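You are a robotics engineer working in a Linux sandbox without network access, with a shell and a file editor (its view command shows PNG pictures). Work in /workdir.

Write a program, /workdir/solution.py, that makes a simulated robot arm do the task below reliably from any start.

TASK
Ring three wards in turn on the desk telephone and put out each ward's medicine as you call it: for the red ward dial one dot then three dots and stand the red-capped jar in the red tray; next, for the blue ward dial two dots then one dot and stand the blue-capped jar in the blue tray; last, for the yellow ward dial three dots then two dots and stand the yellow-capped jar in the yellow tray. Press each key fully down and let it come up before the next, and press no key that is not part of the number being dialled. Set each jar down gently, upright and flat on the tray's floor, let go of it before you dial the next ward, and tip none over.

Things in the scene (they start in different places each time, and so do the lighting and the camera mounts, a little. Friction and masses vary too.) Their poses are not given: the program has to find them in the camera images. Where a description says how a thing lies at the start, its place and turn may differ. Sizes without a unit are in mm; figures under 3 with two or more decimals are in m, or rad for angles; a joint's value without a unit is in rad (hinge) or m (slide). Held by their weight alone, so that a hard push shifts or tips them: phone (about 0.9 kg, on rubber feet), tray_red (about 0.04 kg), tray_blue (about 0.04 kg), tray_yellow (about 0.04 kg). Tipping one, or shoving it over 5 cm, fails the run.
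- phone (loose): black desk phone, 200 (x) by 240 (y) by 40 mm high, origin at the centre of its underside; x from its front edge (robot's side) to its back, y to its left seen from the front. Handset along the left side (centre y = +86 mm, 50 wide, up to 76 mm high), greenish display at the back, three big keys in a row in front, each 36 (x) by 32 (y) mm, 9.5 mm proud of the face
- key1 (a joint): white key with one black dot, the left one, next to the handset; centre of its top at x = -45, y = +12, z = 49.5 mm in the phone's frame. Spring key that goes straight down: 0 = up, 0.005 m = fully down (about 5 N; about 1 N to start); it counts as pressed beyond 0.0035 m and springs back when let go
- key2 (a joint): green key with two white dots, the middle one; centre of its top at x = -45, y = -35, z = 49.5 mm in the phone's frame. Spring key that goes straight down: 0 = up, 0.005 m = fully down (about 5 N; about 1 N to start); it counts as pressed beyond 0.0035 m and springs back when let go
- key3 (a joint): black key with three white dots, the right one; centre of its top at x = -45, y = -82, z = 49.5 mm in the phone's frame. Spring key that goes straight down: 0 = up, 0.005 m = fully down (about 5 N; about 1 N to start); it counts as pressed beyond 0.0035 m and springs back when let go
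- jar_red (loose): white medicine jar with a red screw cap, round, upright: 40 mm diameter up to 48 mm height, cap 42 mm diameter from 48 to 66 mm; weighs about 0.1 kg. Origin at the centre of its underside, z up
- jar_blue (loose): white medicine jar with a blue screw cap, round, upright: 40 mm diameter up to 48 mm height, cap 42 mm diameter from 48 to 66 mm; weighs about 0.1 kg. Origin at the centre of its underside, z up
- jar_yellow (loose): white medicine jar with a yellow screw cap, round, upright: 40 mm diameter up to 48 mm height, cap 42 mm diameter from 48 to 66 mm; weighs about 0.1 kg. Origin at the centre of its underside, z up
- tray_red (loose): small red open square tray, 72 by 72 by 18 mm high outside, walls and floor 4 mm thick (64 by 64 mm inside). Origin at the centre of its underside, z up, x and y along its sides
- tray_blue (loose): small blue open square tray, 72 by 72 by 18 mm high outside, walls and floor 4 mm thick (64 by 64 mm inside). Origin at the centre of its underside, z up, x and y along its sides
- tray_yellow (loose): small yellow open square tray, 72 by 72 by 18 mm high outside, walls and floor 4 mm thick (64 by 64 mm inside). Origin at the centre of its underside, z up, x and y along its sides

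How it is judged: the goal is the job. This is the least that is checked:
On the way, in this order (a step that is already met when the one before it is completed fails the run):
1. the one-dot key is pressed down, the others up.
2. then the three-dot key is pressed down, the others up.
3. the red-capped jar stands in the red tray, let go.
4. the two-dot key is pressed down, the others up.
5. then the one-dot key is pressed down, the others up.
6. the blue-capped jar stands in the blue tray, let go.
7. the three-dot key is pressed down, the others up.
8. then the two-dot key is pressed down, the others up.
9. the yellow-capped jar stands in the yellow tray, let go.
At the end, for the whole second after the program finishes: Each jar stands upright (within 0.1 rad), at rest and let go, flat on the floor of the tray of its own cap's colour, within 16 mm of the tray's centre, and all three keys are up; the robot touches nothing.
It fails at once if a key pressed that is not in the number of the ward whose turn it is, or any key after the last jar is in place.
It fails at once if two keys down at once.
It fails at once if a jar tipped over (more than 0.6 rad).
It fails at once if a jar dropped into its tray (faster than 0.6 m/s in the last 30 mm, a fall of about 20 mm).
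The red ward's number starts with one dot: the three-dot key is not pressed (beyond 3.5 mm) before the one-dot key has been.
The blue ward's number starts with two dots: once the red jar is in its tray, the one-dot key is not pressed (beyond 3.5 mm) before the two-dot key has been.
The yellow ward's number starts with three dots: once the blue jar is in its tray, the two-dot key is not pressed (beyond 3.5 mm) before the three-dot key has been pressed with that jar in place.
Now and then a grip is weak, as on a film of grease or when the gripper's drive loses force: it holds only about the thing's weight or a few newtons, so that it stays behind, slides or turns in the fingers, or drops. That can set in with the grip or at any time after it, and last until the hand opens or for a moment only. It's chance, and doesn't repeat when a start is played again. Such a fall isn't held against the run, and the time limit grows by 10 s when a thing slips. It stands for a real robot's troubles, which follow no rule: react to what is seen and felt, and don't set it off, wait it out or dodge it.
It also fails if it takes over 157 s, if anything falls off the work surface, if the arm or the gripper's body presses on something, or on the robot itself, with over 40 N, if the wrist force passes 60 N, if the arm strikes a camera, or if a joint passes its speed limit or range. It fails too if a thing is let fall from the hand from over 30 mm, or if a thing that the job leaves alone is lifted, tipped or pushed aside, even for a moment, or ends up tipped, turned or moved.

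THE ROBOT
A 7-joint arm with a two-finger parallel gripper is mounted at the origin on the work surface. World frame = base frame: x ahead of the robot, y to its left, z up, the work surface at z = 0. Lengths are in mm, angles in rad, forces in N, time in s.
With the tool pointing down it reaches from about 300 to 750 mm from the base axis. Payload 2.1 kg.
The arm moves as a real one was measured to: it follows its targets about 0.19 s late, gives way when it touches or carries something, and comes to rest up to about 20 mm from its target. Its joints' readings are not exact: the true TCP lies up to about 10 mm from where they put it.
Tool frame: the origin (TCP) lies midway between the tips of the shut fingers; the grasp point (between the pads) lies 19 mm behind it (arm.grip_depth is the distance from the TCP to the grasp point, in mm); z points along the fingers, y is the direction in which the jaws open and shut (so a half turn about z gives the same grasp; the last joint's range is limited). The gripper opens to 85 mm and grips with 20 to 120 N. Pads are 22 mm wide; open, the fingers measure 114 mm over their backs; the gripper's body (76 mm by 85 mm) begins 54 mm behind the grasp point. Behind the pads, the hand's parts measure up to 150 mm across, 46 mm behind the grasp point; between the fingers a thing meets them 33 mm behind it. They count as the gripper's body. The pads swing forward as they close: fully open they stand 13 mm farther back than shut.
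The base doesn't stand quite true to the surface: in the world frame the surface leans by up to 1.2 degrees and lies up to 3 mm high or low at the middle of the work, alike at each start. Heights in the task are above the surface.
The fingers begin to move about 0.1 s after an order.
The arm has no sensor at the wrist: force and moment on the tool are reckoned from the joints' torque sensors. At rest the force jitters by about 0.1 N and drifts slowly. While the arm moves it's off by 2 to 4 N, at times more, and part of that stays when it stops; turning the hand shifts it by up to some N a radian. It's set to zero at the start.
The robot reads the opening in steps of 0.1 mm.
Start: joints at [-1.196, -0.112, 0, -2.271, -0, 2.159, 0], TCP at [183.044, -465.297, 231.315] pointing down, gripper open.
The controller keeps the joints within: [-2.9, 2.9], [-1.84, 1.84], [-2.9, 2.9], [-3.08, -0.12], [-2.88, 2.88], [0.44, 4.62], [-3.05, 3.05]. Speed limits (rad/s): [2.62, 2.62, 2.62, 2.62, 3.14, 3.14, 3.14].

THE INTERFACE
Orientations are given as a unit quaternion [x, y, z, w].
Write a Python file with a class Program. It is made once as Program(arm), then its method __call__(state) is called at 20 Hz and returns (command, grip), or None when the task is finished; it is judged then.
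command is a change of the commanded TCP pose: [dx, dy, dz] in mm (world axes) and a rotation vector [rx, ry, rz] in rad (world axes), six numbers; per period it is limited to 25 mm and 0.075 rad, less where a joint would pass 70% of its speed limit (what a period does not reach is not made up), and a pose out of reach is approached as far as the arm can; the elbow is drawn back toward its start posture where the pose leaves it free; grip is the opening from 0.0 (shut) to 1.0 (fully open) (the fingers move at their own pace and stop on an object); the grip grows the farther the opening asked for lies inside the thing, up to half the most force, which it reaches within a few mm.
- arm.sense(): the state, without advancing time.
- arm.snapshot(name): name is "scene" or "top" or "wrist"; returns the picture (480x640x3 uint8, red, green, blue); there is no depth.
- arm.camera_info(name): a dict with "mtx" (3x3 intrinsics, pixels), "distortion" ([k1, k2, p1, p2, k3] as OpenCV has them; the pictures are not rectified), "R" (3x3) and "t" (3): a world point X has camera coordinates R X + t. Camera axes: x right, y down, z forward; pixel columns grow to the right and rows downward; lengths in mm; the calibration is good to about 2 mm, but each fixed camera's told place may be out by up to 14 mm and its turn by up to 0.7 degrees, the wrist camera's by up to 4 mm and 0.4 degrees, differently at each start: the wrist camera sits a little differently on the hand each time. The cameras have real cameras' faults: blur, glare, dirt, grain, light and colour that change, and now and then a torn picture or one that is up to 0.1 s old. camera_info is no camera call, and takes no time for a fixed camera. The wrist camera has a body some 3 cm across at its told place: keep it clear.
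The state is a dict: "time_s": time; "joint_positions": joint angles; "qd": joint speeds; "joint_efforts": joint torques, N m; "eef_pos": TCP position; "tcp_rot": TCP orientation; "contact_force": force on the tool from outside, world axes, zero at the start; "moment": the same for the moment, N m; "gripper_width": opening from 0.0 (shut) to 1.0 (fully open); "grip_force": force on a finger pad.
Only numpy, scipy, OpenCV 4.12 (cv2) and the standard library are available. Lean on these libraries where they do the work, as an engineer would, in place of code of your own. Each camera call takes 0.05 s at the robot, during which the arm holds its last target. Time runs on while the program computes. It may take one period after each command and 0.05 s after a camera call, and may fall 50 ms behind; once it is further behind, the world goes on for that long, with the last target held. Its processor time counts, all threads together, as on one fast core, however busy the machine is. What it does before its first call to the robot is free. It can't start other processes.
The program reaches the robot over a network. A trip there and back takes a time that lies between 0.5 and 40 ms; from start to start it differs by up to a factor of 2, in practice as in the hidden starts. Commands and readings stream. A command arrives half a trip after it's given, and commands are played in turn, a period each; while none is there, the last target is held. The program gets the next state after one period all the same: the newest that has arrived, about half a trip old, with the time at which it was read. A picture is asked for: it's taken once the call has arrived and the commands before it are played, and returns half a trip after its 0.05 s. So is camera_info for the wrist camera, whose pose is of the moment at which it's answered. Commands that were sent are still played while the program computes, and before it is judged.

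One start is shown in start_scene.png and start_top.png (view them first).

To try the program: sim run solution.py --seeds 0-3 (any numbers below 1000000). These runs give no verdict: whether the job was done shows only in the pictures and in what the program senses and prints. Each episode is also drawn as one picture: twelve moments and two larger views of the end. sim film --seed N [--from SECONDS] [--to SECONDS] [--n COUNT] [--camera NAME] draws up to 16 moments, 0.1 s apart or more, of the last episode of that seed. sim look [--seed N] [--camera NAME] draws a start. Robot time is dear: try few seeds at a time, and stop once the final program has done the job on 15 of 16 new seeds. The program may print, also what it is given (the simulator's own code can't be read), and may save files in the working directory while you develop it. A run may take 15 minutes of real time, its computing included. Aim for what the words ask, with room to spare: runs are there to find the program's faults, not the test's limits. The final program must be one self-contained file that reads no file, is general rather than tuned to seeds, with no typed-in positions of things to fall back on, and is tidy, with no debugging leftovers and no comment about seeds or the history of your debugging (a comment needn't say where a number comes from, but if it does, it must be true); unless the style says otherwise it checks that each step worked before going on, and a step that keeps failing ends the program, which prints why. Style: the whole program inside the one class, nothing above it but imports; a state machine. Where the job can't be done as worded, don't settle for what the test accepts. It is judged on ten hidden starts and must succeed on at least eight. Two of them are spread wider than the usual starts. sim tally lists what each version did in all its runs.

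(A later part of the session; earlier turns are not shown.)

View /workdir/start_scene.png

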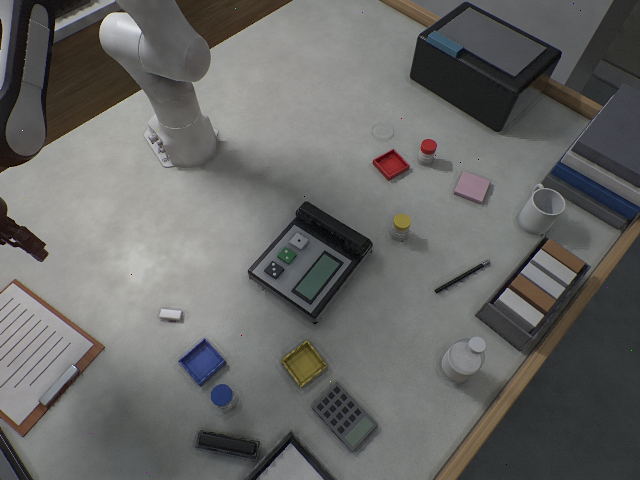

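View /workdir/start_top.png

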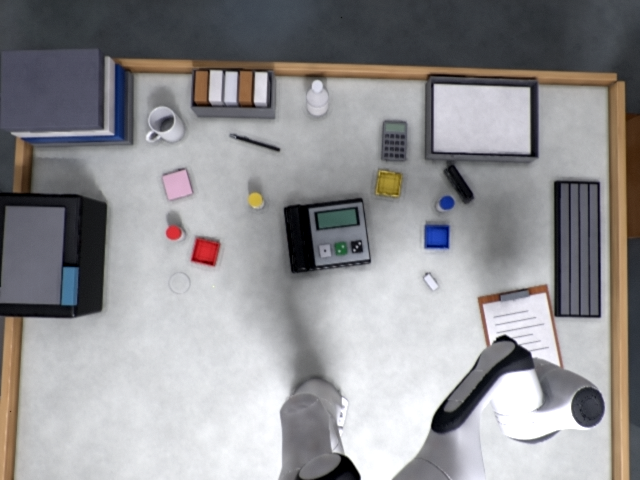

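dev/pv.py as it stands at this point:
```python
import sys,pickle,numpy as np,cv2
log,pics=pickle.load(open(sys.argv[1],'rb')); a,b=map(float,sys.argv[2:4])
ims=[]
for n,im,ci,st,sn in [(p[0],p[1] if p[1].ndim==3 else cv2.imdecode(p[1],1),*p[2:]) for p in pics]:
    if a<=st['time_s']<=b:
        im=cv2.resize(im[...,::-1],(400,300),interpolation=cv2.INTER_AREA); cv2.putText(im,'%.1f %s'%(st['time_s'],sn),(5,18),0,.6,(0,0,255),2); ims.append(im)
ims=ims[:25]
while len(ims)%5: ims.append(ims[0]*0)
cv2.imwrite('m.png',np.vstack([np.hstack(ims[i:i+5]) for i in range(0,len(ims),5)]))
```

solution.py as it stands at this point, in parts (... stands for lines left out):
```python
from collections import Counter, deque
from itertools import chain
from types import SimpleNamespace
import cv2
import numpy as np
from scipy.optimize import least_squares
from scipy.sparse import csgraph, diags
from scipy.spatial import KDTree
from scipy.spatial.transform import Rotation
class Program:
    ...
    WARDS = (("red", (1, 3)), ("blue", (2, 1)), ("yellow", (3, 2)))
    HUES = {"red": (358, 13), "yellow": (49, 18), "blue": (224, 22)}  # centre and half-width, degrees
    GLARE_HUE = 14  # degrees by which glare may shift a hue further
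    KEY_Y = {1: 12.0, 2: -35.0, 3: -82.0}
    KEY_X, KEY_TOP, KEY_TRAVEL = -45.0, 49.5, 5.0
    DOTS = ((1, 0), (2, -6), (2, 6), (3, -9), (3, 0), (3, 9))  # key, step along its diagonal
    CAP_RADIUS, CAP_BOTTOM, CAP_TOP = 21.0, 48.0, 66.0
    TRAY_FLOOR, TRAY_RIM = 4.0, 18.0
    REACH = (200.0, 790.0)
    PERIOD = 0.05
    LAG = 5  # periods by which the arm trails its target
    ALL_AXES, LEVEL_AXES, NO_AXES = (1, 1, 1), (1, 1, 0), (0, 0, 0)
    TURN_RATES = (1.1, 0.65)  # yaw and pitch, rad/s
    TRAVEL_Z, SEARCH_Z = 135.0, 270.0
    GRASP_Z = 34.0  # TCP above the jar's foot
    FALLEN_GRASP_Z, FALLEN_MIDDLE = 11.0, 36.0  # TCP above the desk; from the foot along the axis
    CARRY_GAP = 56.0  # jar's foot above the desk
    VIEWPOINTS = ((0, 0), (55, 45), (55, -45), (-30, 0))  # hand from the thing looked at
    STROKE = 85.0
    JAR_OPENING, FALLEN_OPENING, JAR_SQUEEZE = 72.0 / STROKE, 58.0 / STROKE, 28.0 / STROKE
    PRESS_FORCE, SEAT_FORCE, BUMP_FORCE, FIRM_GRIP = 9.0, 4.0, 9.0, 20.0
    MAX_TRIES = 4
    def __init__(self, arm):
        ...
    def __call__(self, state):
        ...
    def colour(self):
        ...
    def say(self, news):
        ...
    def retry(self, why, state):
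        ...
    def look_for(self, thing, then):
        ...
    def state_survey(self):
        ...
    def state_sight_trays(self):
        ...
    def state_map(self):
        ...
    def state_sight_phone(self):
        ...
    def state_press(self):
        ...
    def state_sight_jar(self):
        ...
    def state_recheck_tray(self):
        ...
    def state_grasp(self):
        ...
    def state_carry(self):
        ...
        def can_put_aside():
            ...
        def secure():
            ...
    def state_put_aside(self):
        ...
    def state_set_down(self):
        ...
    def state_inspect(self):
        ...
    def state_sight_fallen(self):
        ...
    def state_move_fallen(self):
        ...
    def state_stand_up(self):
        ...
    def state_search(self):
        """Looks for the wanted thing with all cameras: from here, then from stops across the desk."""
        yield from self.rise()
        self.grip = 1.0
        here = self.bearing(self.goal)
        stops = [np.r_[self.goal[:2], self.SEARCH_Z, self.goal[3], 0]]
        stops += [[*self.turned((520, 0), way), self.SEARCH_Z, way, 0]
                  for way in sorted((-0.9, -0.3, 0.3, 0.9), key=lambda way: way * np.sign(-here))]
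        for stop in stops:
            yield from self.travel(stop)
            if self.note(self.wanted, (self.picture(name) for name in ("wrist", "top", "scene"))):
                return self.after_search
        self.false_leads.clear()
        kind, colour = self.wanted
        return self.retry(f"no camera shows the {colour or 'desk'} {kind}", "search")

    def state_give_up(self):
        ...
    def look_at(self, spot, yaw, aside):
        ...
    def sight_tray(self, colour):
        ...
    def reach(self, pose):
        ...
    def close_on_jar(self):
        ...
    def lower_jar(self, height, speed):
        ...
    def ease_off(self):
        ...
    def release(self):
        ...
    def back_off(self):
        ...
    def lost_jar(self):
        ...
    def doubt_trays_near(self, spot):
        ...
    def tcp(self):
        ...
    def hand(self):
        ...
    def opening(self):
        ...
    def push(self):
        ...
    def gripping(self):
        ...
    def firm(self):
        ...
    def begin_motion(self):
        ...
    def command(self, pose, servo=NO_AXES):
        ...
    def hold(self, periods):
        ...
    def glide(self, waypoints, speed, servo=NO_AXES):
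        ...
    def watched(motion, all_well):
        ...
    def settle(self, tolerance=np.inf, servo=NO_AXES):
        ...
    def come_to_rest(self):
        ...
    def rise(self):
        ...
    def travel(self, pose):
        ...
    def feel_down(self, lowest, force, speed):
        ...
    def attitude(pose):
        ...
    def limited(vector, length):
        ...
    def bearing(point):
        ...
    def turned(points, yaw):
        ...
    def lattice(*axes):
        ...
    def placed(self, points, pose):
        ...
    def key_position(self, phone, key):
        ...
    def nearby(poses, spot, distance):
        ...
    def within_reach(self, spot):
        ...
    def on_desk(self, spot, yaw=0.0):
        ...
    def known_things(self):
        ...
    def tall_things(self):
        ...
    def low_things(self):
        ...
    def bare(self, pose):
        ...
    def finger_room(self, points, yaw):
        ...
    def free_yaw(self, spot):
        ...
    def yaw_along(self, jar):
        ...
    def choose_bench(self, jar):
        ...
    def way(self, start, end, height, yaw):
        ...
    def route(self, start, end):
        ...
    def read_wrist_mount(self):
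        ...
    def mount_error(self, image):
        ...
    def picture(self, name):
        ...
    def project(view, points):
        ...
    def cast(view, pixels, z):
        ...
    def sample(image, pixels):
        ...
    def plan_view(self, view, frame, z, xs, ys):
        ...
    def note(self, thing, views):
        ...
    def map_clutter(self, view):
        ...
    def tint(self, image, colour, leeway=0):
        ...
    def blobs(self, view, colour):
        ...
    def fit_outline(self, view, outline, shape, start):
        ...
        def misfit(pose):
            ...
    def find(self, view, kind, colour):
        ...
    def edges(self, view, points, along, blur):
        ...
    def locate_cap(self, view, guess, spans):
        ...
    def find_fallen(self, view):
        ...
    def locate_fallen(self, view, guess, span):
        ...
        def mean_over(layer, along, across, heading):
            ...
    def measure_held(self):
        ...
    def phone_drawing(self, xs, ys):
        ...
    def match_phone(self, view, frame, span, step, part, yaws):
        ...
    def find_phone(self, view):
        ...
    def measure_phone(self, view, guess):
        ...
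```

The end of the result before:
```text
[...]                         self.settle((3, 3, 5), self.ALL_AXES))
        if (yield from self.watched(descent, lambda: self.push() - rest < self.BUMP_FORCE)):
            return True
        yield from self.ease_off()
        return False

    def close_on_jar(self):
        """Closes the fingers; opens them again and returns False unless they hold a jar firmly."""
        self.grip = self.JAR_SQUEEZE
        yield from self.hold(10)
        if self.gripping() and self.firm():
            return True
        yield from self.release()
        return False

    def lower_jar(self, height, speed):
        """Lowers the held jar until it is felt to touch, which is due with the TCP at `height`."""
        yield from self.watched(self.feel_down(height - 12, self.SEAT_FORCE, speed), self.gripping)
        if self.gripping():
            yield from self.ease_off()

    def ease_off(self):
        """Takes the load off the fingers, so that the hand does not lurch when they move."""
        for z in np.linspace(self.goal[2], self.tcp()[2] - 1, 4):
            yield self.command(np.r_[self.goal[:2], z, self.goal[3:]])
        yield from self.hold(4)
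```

```bash
cd /workdir; python3 dev/pv.py data/r_1799220281384278928.pkl 44 55
```

View /workdir/m.png

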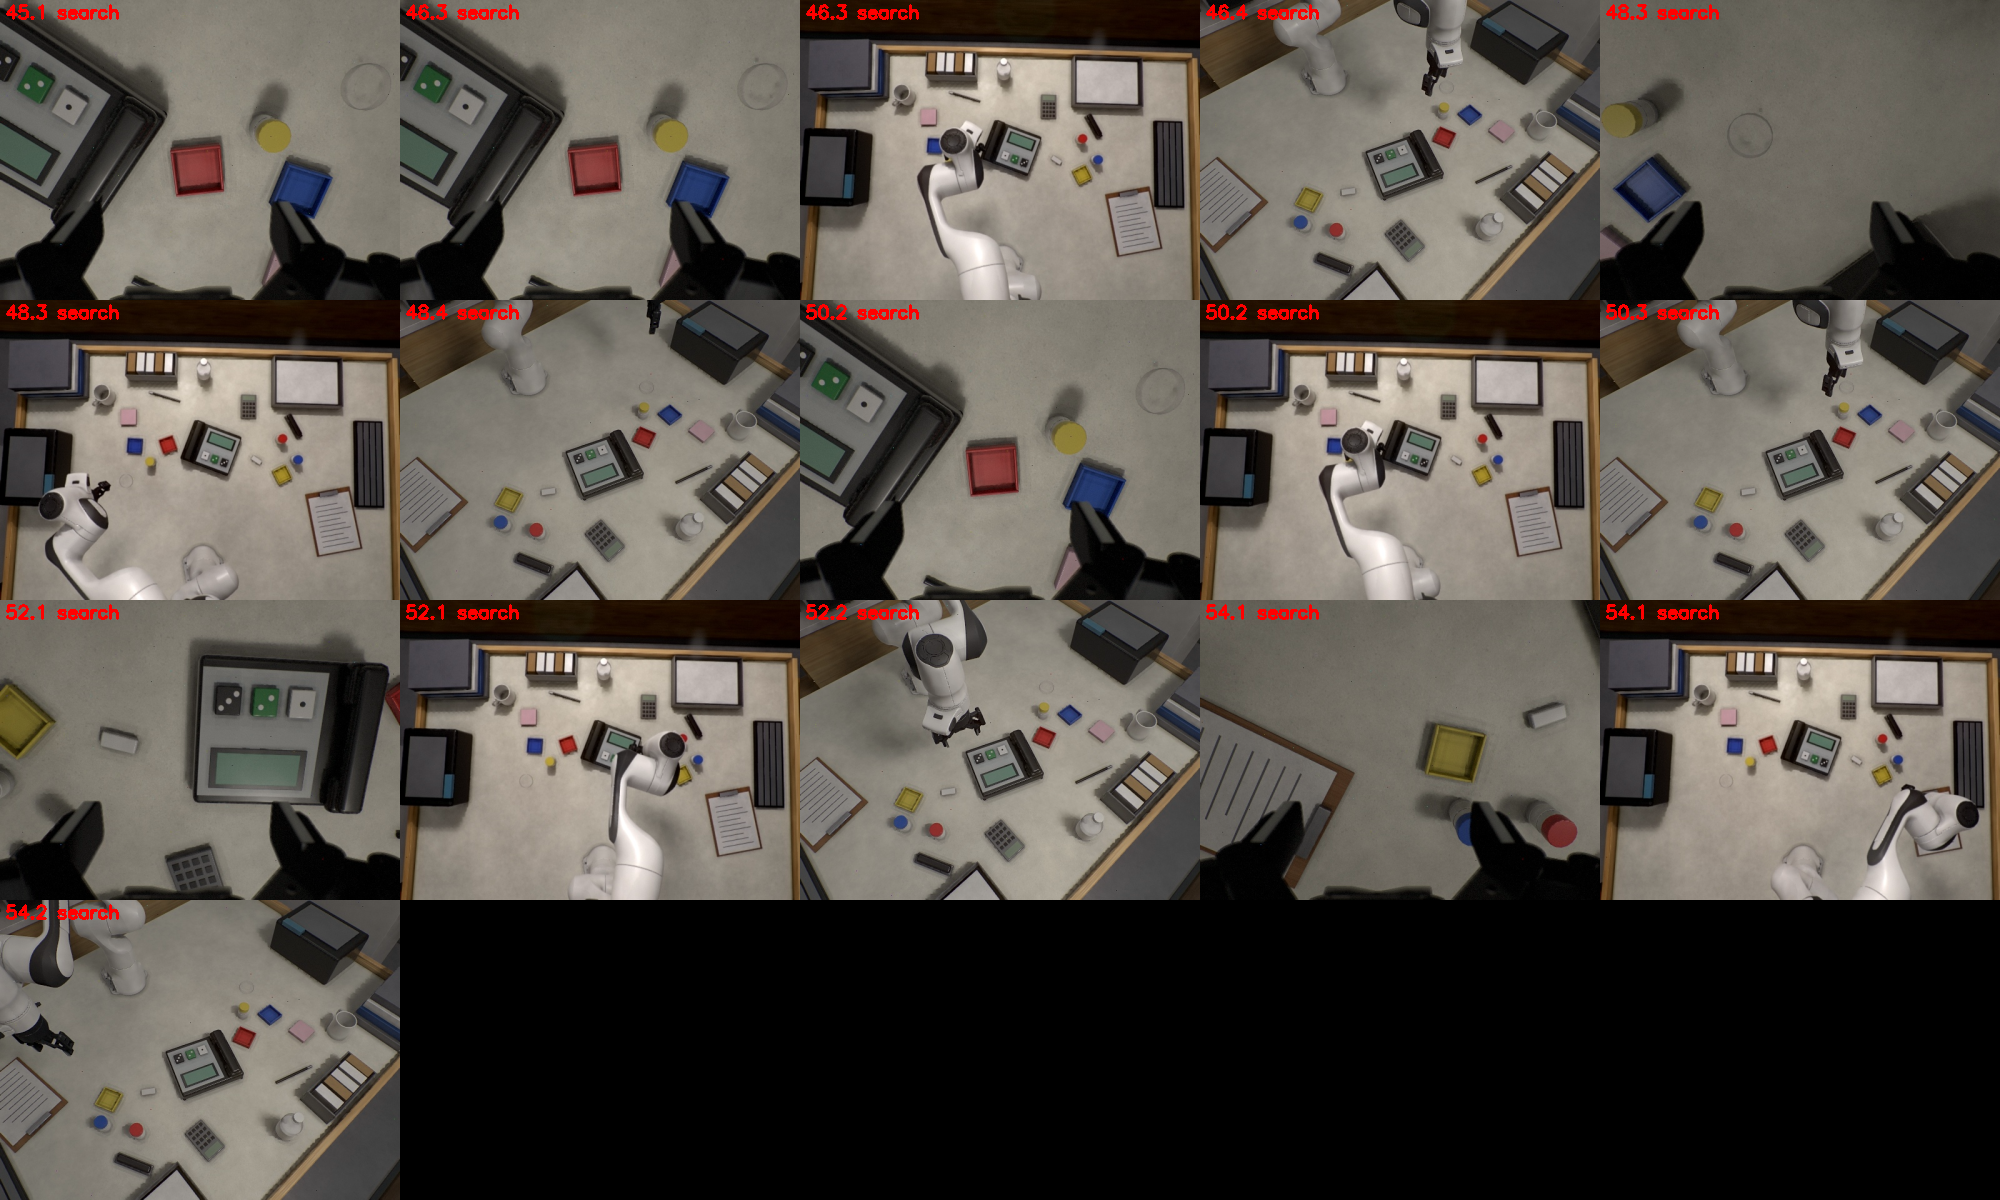

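```bash
cd /workdir; python3 - <<'E'
s=open('solution.py').read()
i=s.index("        here = self.bearing(self.goal)"); j=s.index("        for stop in stops:")
s=s[:i]+'''        side = np.copysign(1, self.goal[1])
        there = [(620, side * way) for way in np.linspace(0.8, -0.8, 5)]
        back = [(470, side * way) for way in np.linspace(-0.9, 0.9, 4)]
        stops = [np.r_[self.goal[:2], self.SEARCH_Z, self.goal[3], 0]]
        stops += [[*self.turned((radius, 0), way), self.SEARCH_Z, way, 0] for radius, way in there + back]
'''+s[j:]
open('solution.py','w').write(s)
E
cat > dev/blind.py <<'E'

class Program(Logged):
    """fixed cameras miss the blue jar and the red tray; stops before dialling"""
    def note(s,thing,views): return Logged.note(s,thing,(v for v in views if v.close or thing not in(('jar','blue'),('tray','red'))))
    def state_press(s):
        print(s.things); yield from s.hold(1); return 'done'
E
python3 dev/mk.py dev/blind.py; sim run dev/run.py --seeds 108; sim run solution.py --seeds 200-207
```

```text
seed 108: ran (25.06 s, 1.22 s of it while the program computed)
  peaks (forces smoothed over 0.04 s; joint_speed as a share of its limit): {'wrist_N': 2.3, 'joint_speed': 0.28}
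  printed:
    {('tray', 'yellow'): array([ 416.2, -376.7,    8.5,    0.5]), ('tray', 'blue'): array([548.7, 338.9,  -6.6,   1.6]), ('tray', 'red'): array([555. , 177. ,  -4.1,   0.4]), ('phone', None): array([538.8, -29.6,   2.9,  -0.3]), ('jar', 'red'): array([ 592.8, -362.2,    0. ,    2.2]), ('jar', 'yellow'): array([469.4, 252.5,   0.2,   2. ]), ('jar', 'blue'): array([ 489.3, -447.9,    3.3,    0.9])}
    /workdir/data/r_1799220368779776829.pkl survey@0 search@0 s_trays@7 search@13 map@22 
      s_phone@22 press@24 done@24
seed 108 drawn, picture: /workdir/pics/film_36_108.png
1 run
seed 200: ran (86.98 s, 1.2 s of it while the program computed)
  peaks (forces smoothed over 0.04 s; joint_speed as a share of its limit): {'wrist_N': 15.34, 'joint_speed': 0.48}
  printed:
    33 s, red ward: dialled, and the jar stands 4 mm from its tray's centre
    59 s, blue ward: dialled, and the jar stands 5 mm from its tray's centre
    86 s, yellow ward: dialled, and the jar stands 4 mm from its tray's centre
seed 201: ran (81.63 s, 1.29 s of it while the program computed)
  peaks (forces smoothed over 0.04 s; joint_speed as a share of its limit): {'wrist_N': 17.28, 'joint_speed': 0.51}
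  printed:
    31 s, red ward: dialled, and the jar stands 2 mm from its tray's centre
    56 s, blue ward: dialled, and the jar stands 4 mm from its tray's centre
    80 s, yellow ward: dialled, and the jar stands 3 mm from its tray's centre
seed 202: ran (81.14 s, 1.11 s of it while the program computed)
  peaks (forces smoothed over 0.04 s; joint_speed as a share of its limit): {'wrist_N': 16.73, 'joint_speed': 0.51}
  printed:
    31 s, red ward: dialled, and the jar stands 5 mm from its tray's centre
    54 s, blue ward: dialled, and the jar stands 4 mm from its tray's centre
    80 s, yellow ward: dialled, and the jar stands 4 mm from its tray's centre
seed 203: ran (78.26 s, 1.44 s of it while the program computed)
  peaks (forces smoothed over 0.04 s; joint_speed as a share of its limit): {'wrist_N': 13.79, 'joint_speed': 0.53}
  printed:
    32 s, red ward: dialled, and the jar stands 4 mm from its tray's centre
    54 s, blue ward: dialled, and the jar stands 3 mm from its tray's centre
    77 s, yellow ward: dialled, and the jar stands 3 mm from its tray's centre
seed 204: ran (79.19 s, 1.47 s of it while the program computed)
  peaks (forces smoothed over 0.04 s; joint_speed as a share of its limit): {'wrist_N': 13.81, 'joint_speed': 0.5}
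  printed:
    30 s, red ward: dialled, and the jar stands 7 mm from its tray's centre
    52 s, blue ward: dialled, and the jar stands 3 mm from its tray's centre
    78 s, yellow ward: dialled, and the jar stands 7 mm from its tray's centre
seed 205: ran (77.69 s, 1.39 s of it while the program computed)
  peaks (forces smoothed over 0.04 s; joint_speed as a share of its limit): {'wrist_N': 14.53, 'joint_speed': 0.47}
  printed:
    28 s, red ward: dialled, and the jar stands 2 mm from its tray's centre
    55 s, blue ward: dialled, and the jar stands 4 mm from its tray's centre
    76 s, yellow ward: dialled, and the jar stands 6 mm from its tray's centre
seed 206: ran (78.67 s, 1.32 s of it while the program computed)
  peaks (forces smoothed over 0.04 s; joint_speed as a share of its limit): {'wrist_N': 13.91, 'joint_speed': 0.39}
  printed:
    30 s, red ward: dialled, and the jar stands 8 mm from its tray's centre
    53 s, blue ward: dialled, and the jar stands 5 mm from its tray's centre
    77 s, yellow ward: dialled, and the jar stands 5 mm from its tray's centre
seed 207: ran (92.69 s, 1.35 s of it while the program computed)
  peaks (forces smoothed over 0.04 s; joint_speed as a share of its limit): {'wrist_N': 14.71, 'joint_speed': 0.54}
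  printed:
    22 s, red ward: the grip is failing
    33 s, red ward: the grip is failing
    47 s, red ward: dialled, and the jar stands 5 mm from its tray's centre
    70 s, blue ward: dialled, and the jar stands 3 mm from its tray's centre
    91 s, yellow ward: dialled, and the jar stands 5 mm from its tray's centre
seed 200 drawn, picture: /workdir/pics/film_44_200.png
seed 201 drawn, picture: /workdir/pics/film_44_201.png
seed 202 drawn, picture: /workdir/pics/film_44_202.png
seed 203 drawn, picture: /workdir/pics/film_44_203.png
seed 204 drawn, picture: /workdir/pics/film_44_204.png
seed 205 drawn, picture: /workdir/pics/film_44_205.png
seed 206 drawn, picture: /workdir/pics/film_44_206.png
seed 207 drawn, picture: /workdir/pics/film_44_207.png
8 run
```

```bash
cd /workdir; sim run solution.py --seeds 208-215 | grep -v drawn; python3 - <<'E'
import cv2,glob,numpy as np
t=[]
for s in range(200,216):
    im=cv2.imread(sorted(glob.glob(f'pics/film_*_{s}.png'))[-1])
    a=cv2.resize(im[20:225,60:300],(330,282),interpolation=cv2.INTER_CUBIC); b=cv2.resize(im[470:675,960:1200],(330,282),interpolation=cv2.INTER_CUBIC); c=cv2.resize(im[675:1125,60:560],(313,282),interpolation=cv2.INTER_AREA)
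    x=cv2.convertScaleAbs(np.hstack([a,b,c]),alpha=1.4); cv2.putText(x,str(s),(5,20),0,.7,(0,0,255),2); t.append(x)
cv2.imwrite('m.png',np.vstack([np.hstack(t[i:i+2]) for i in range(0,8,2)]))
cv2.imwrite('m2.png',np.vstack([np.hstack(t[i:i+2]) for i in range(8,16,2)]))
E
```

View /workdir/m.png

View /workdir/m2.png

```text
seed 208: ran (85.03 s, 1.34 s of it while the program computed)
  peaks (forces smoothed over 0.04 s; joint_speed as a share of its limit): {'wrist_N': 15.66, 'joint_speed': 0.53}
  printed:
    34 s, red ward: dialled, and the jar stands 3 mm from its tray's centre
    57 s, blue ward: dialled, and the jar stands 4 mm from its tray's centre
    84 s, yellow ward: dialled, and the jar stands 4 mm from its tray's centre
seed 209: ran (83.38 s, 1.27 s of it while the program computed)
  peaks (forces smoothed over 0.04 s; joint_speed as a share of its limit): {'wrist_N': 14.36, 'joint_speed': 0.49}
  printed:
    32 s, red ward: dialled, and the jar stands 6 mm from its tray's centre
    57 s, blue ward: dialled, and the jar stands 6 mm from its tray's centre
    82 s, yellow ward: dialled, and the jar stands 5 mm from its tray's centre
seed 210: ran (77.53 s, 1.36 s of it while the program computed)
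  peaks (forces smoothed over 0.04 s; joint_speed as a share of its limit): {'wrist_N': 13.04, 'joint_speed': 0.38}
  printed:
    30 s, red ward: dialled, and the jar stands 6 mm from its tray's centre
    52 s, blue ward: dialled, and the jar stands 3 mm from its tray's centre
    76 s, yellow ward: dialled, and the jar stands 6 mm from its tray's centre
seed 211: ran (100.54 s, 1.43 s of it while the program computed)
  peaks (forces smoothed over 0.04 s; joint_speed as a share of its limit): {'wrist_N': 15.1, 'joint_speed': 0.42}
  printed:
    24 s, red ward: the grip is failing
    41 s, red ward: dialled, and the jar stands 5 mm from its tray's centre
    57 s, blue ward: the grip is failing
    74 s, blue ward: dialled, and the jar stands 6 mm from its tray's centre
    99 s, yellow ward: dialled, and the jar stands 5 mm from its tray's centre
seed 212: ran (86.73 s, 1.38 s of it while the program computed)
  peaks (forces smoothed over 0.04 s; joint_speed as a share of its limit): {'wrist_N': 15.15, 'joint_speed': 0.37}
  printed:
    34 s, red ward: dialled, and the jar stands 3 mm from its tray's centre
    49 s, blue ward: the grip is failing
    63 s, blue ward: dialled, and the jar stands 0 mm from its tray's centre
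    85 s, yellow ward: dialled, and the jar stands 3 mm from its tray's centre
seed 213: ran (76.41 s, 1.35 s of it while the program computed)
  peaks (forces smoothed over 0.04 s; joint_speed as a share of its limit): {'wrist_N': 13.64, 'joint_speed': 0.53}
  printed:
    30 s, red ward: dialled, and the jar stands 4 mm from its tray's centre
    51 s, blue ward: dialled, and the jar stands 6 mm from its tray's centre
    75 s, yellow ward: dialled, and the jar stands 5 mm from its tray's centre
seed 214: ran (82.13 s, 1.27 s of it while the program computed)
  peaks (forces smoothed over 0.04 s; joint_speed as a share of its limit): {'wrist_N': 15.26, 'joint_speed': 0.3}
  printed:
    35 s, red ward: dialled, and the jar stands 5 mm from its tray's centre
    58 s, blue ward: dialled, and the jar stands 4 mm from its tray's centre
    81 s, yellow ward: dialled, and the jar stands 5 mm from its tray's centre
seed 215: ran (80.57 s, 1.23 s of it while the program computed)
  peaks (forces smoothed over 0.04 s; joint_speed as a share of its limit): {'wrist_N': 13.93, 'joint_speed': 0.47}
  printed:
    35 s, red ward: dialled, and the jar stands 8 mm from its tray's centre
    57 s, blue ward: dialled, and the jar stands 5 mm from its tray's centre
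    79 s, yellow ward: dialled, and the jar stands 5 mm from its tray's centre
8 run
```

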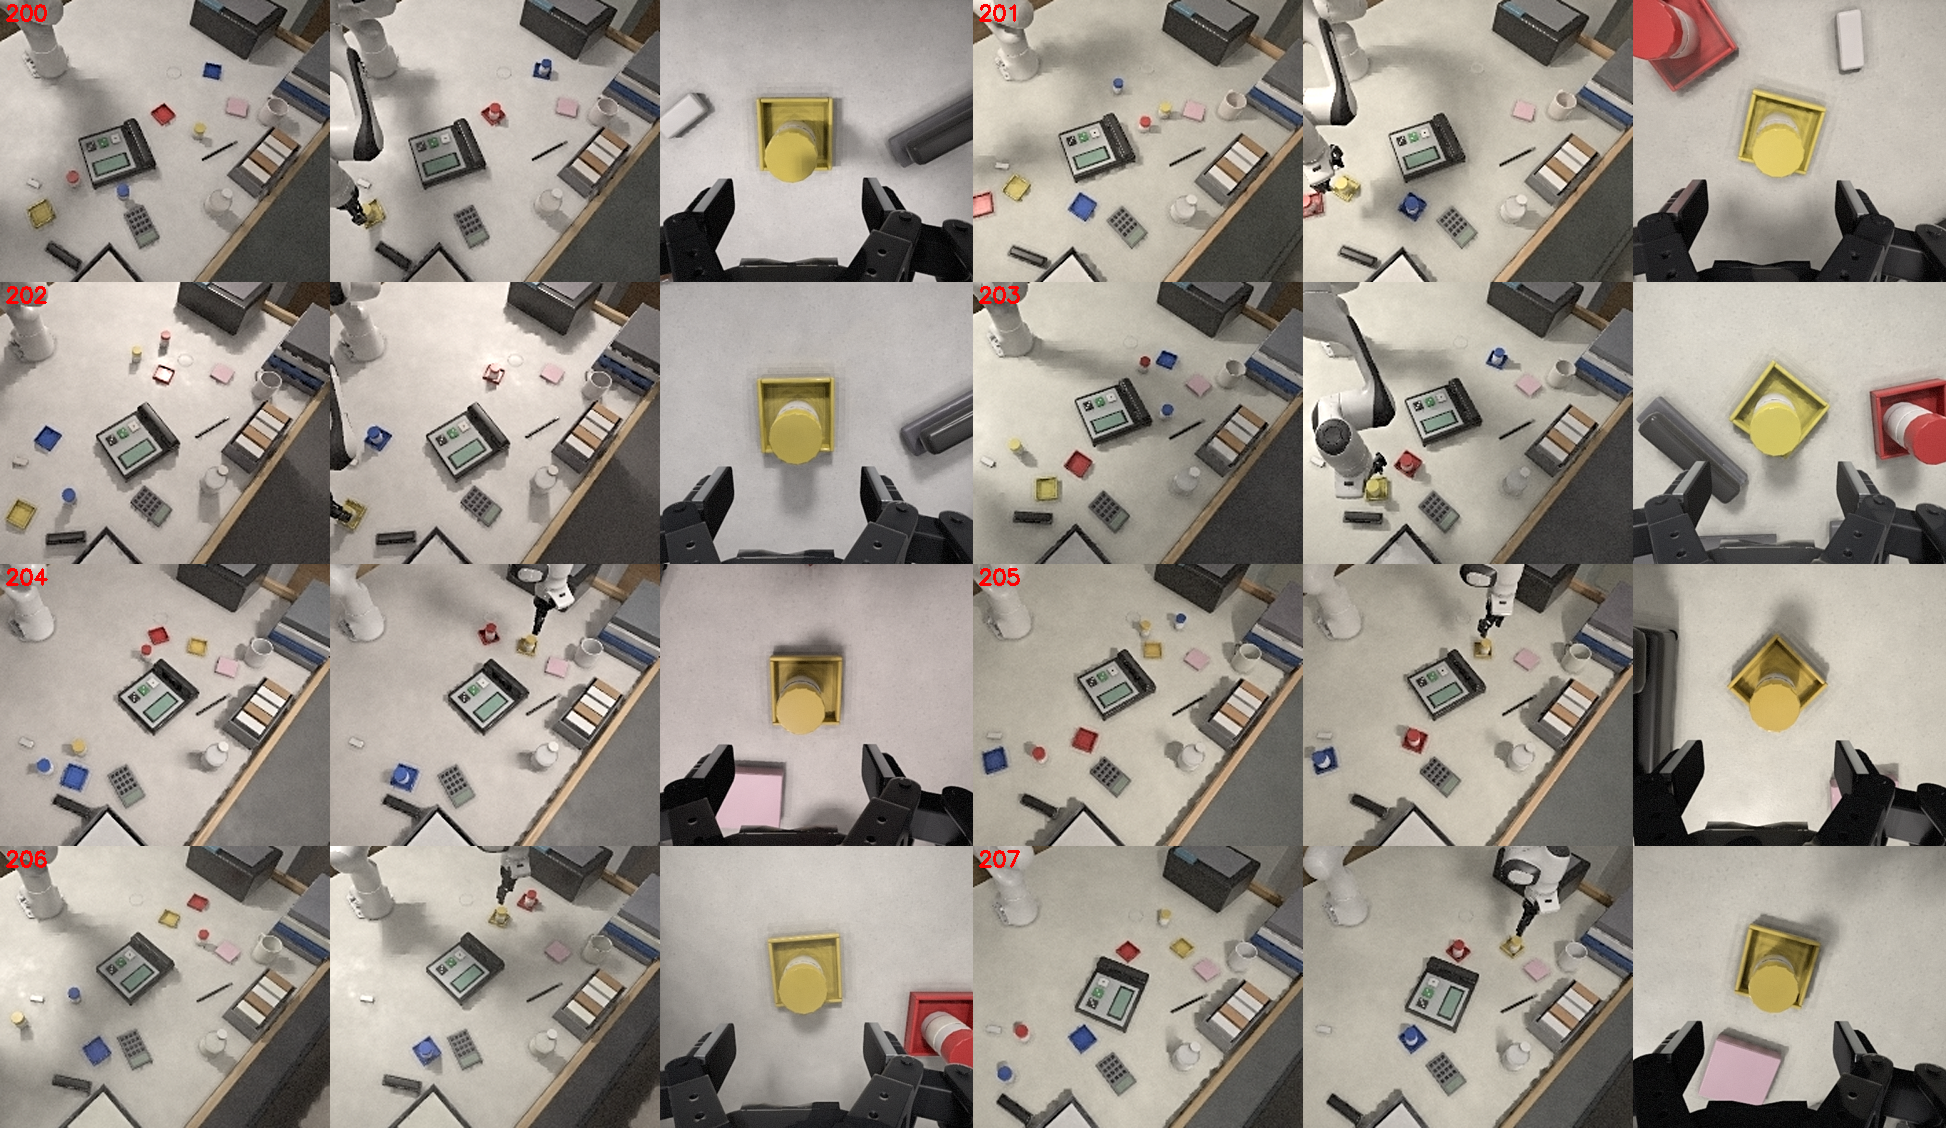

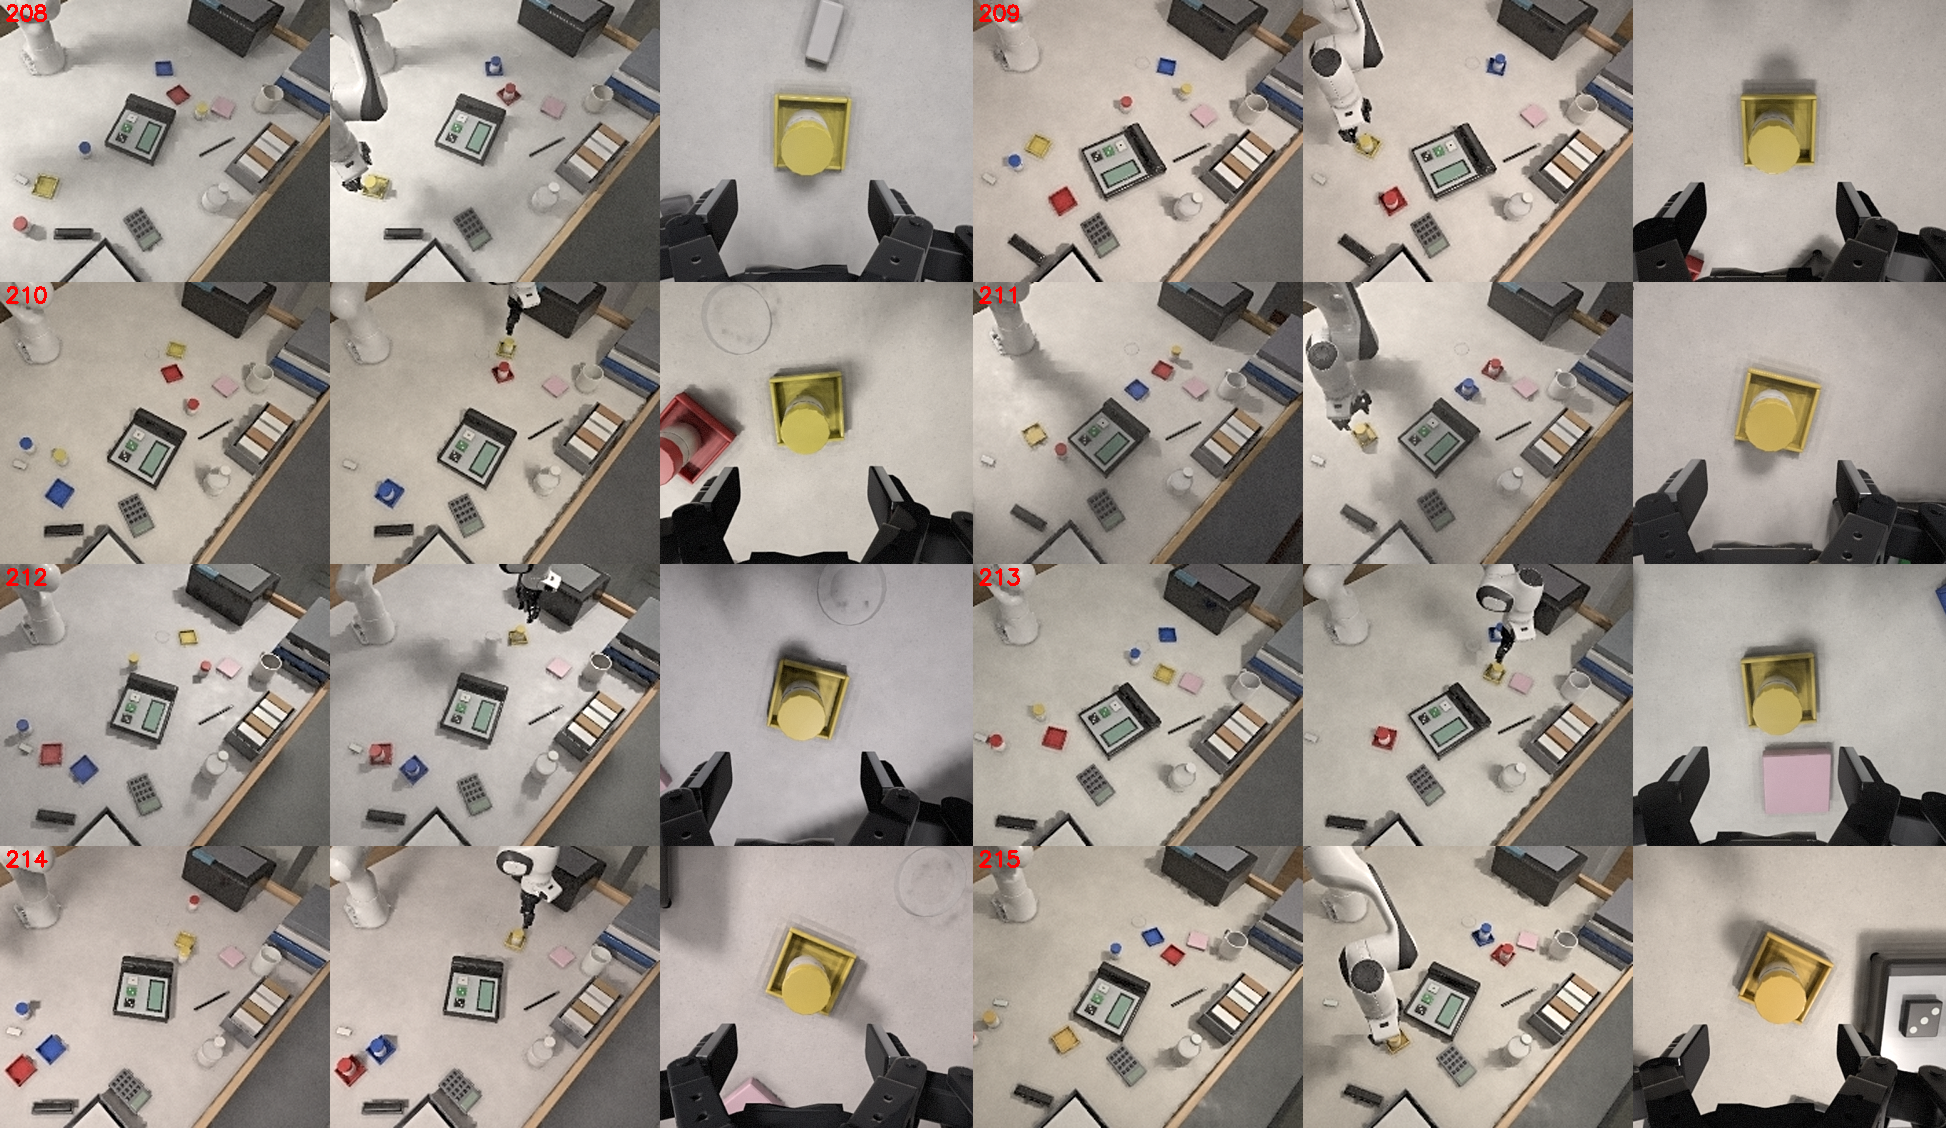

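```bash
cd /workdir; a=$(sim film --seed 211 --from 11 --to 18.5 --n 16 --camera wrist | awk '{print $2}'); b=$(sim film --seed 211 --from 23 --to 28.5 --n 12 --camera wrist| awk '{print $2}'); python3 -c "
import cv2,numpy as np
cv2.imwrite('m.png',np.vstack([cv2.imread('$a'),cv2.imread('$b')]))"; sim tally | tail -8; grep -n "self.last\|seed\|open(" solution.py; wc -l solution.py; python3 - <<'E'
import re
s=open('/workdir/solution.py').read()
print([n for n in re.findall(r'def (\w+)',s)+re.findall(r'\b([A-Z_]{4,})\b',s) if len(re.findall(r'\b'+n+r'\b',s))<2 and not n.startswith('state_')])
E
```

View /workdir/m.png

```text
version 5, dev/run.py: 4 runs, on seeds 0-3; peak wrist force 16 N, highest fall 0 mm, largest shift of a thing to be left alone 0 mm
version 6, dev/run.py: 8 runs, on seeds 4-5,15,24,28,37,39,53; peak wrist force 16 N, highest fall 0 mm, largest shift of a thing to be left alone 0 mm
version 7, dev/run.py: 4 runs, on seeds 100-103; peak wrist force 14 N, highest fall 37 mm, largest shift of a thing to be left alone 0 mm
version 8, dev/run.py: 3 runs, on seeds 101-103; peak wrist force 16 N, highest fall 37 mm, largest shift of a thing to be left alone 22 mm
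version 9, dev/run.py: 4 runs, on seeds 104-107; peak wrist force 24 N, highest fall 36 mm, largest shift of a thing to be left alone 5 mm
version 10, dev/run.py: 1 runs, on seeds 108; peak wrist force 2 N, highest fall 0 mm, largest shift of a thing to be left alone 0 mm
version 11, dev/run.py: 1 runs, on seeds 108; peak wrist force 2 N, highest fall 0 mm, largest shift of a thing to be left alone 0 mm
version 12, solution.py as it stands: 16 runs, on seeds 200-215; peak wrist force 17 N, highest fall 0 mm, largest shift of a thing to be left alone 0 mm
984 solution.py
['__init__', '__call__', 'INTER_LINEAR', 'MORPH_CLOSE', 'RETR_EXTERNAL', 'CHAIN_APPROX_SIMPLE']
```

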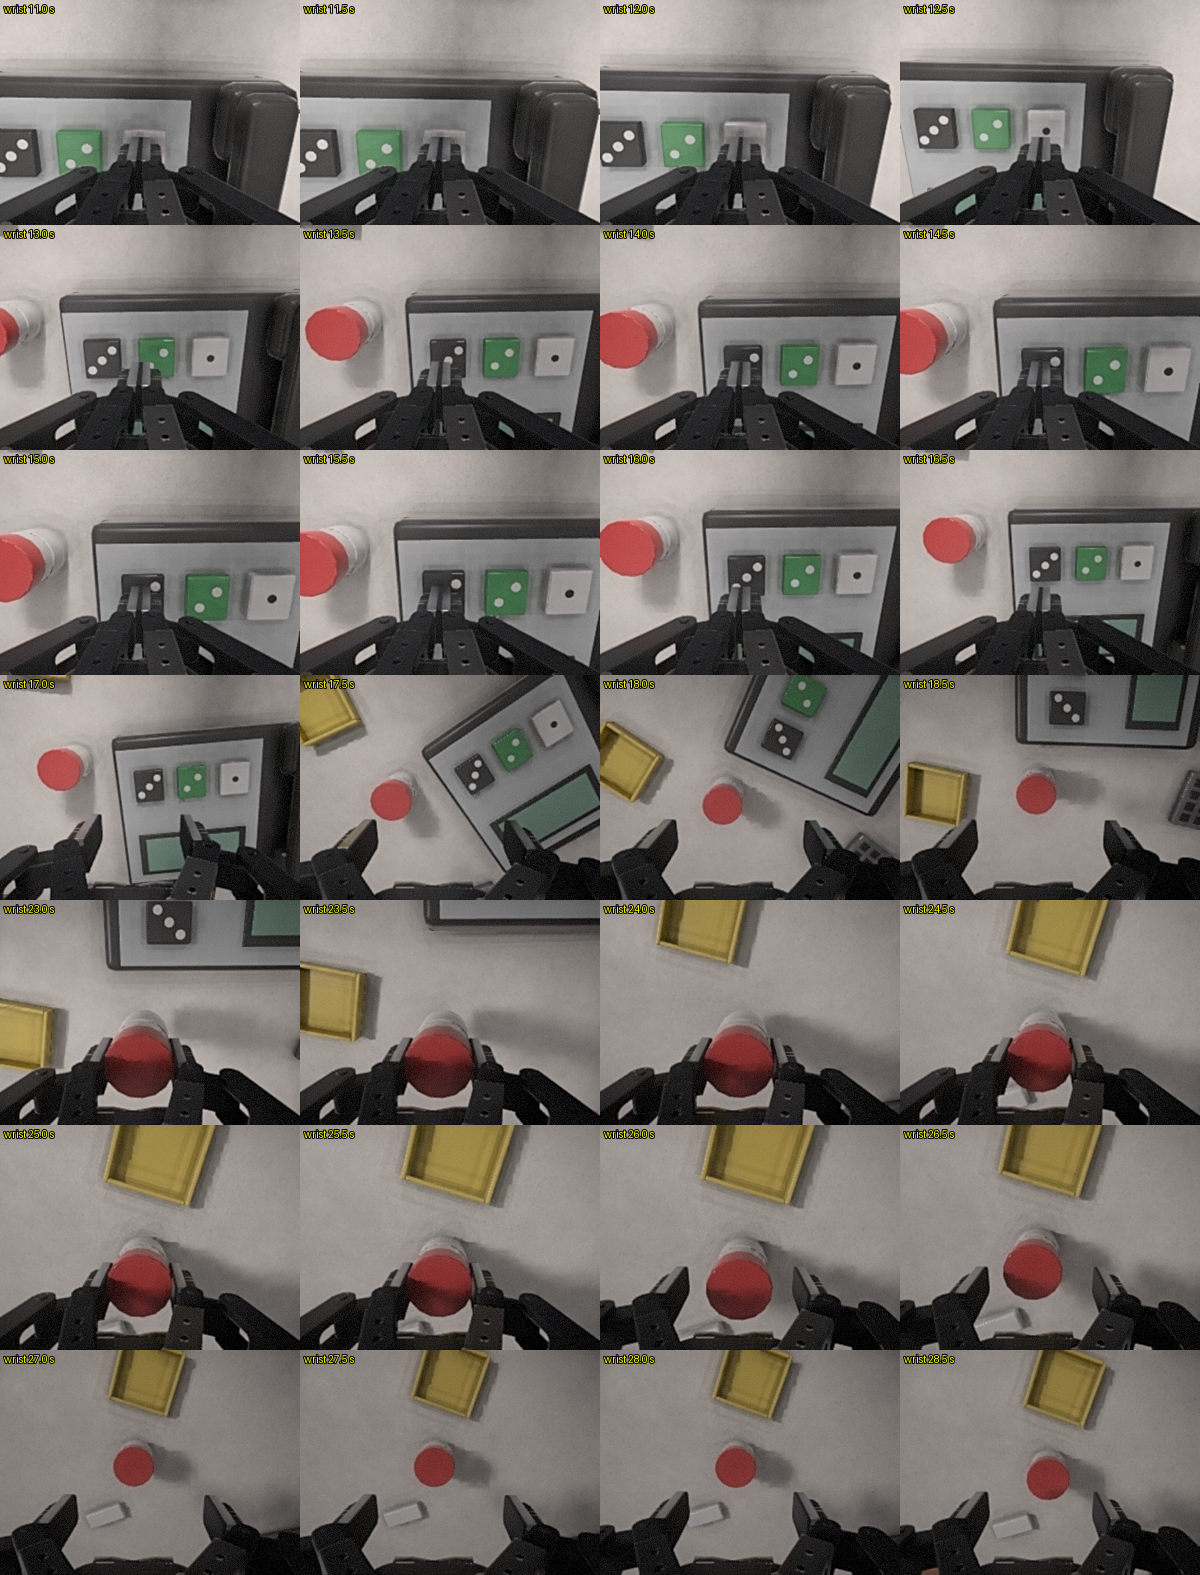

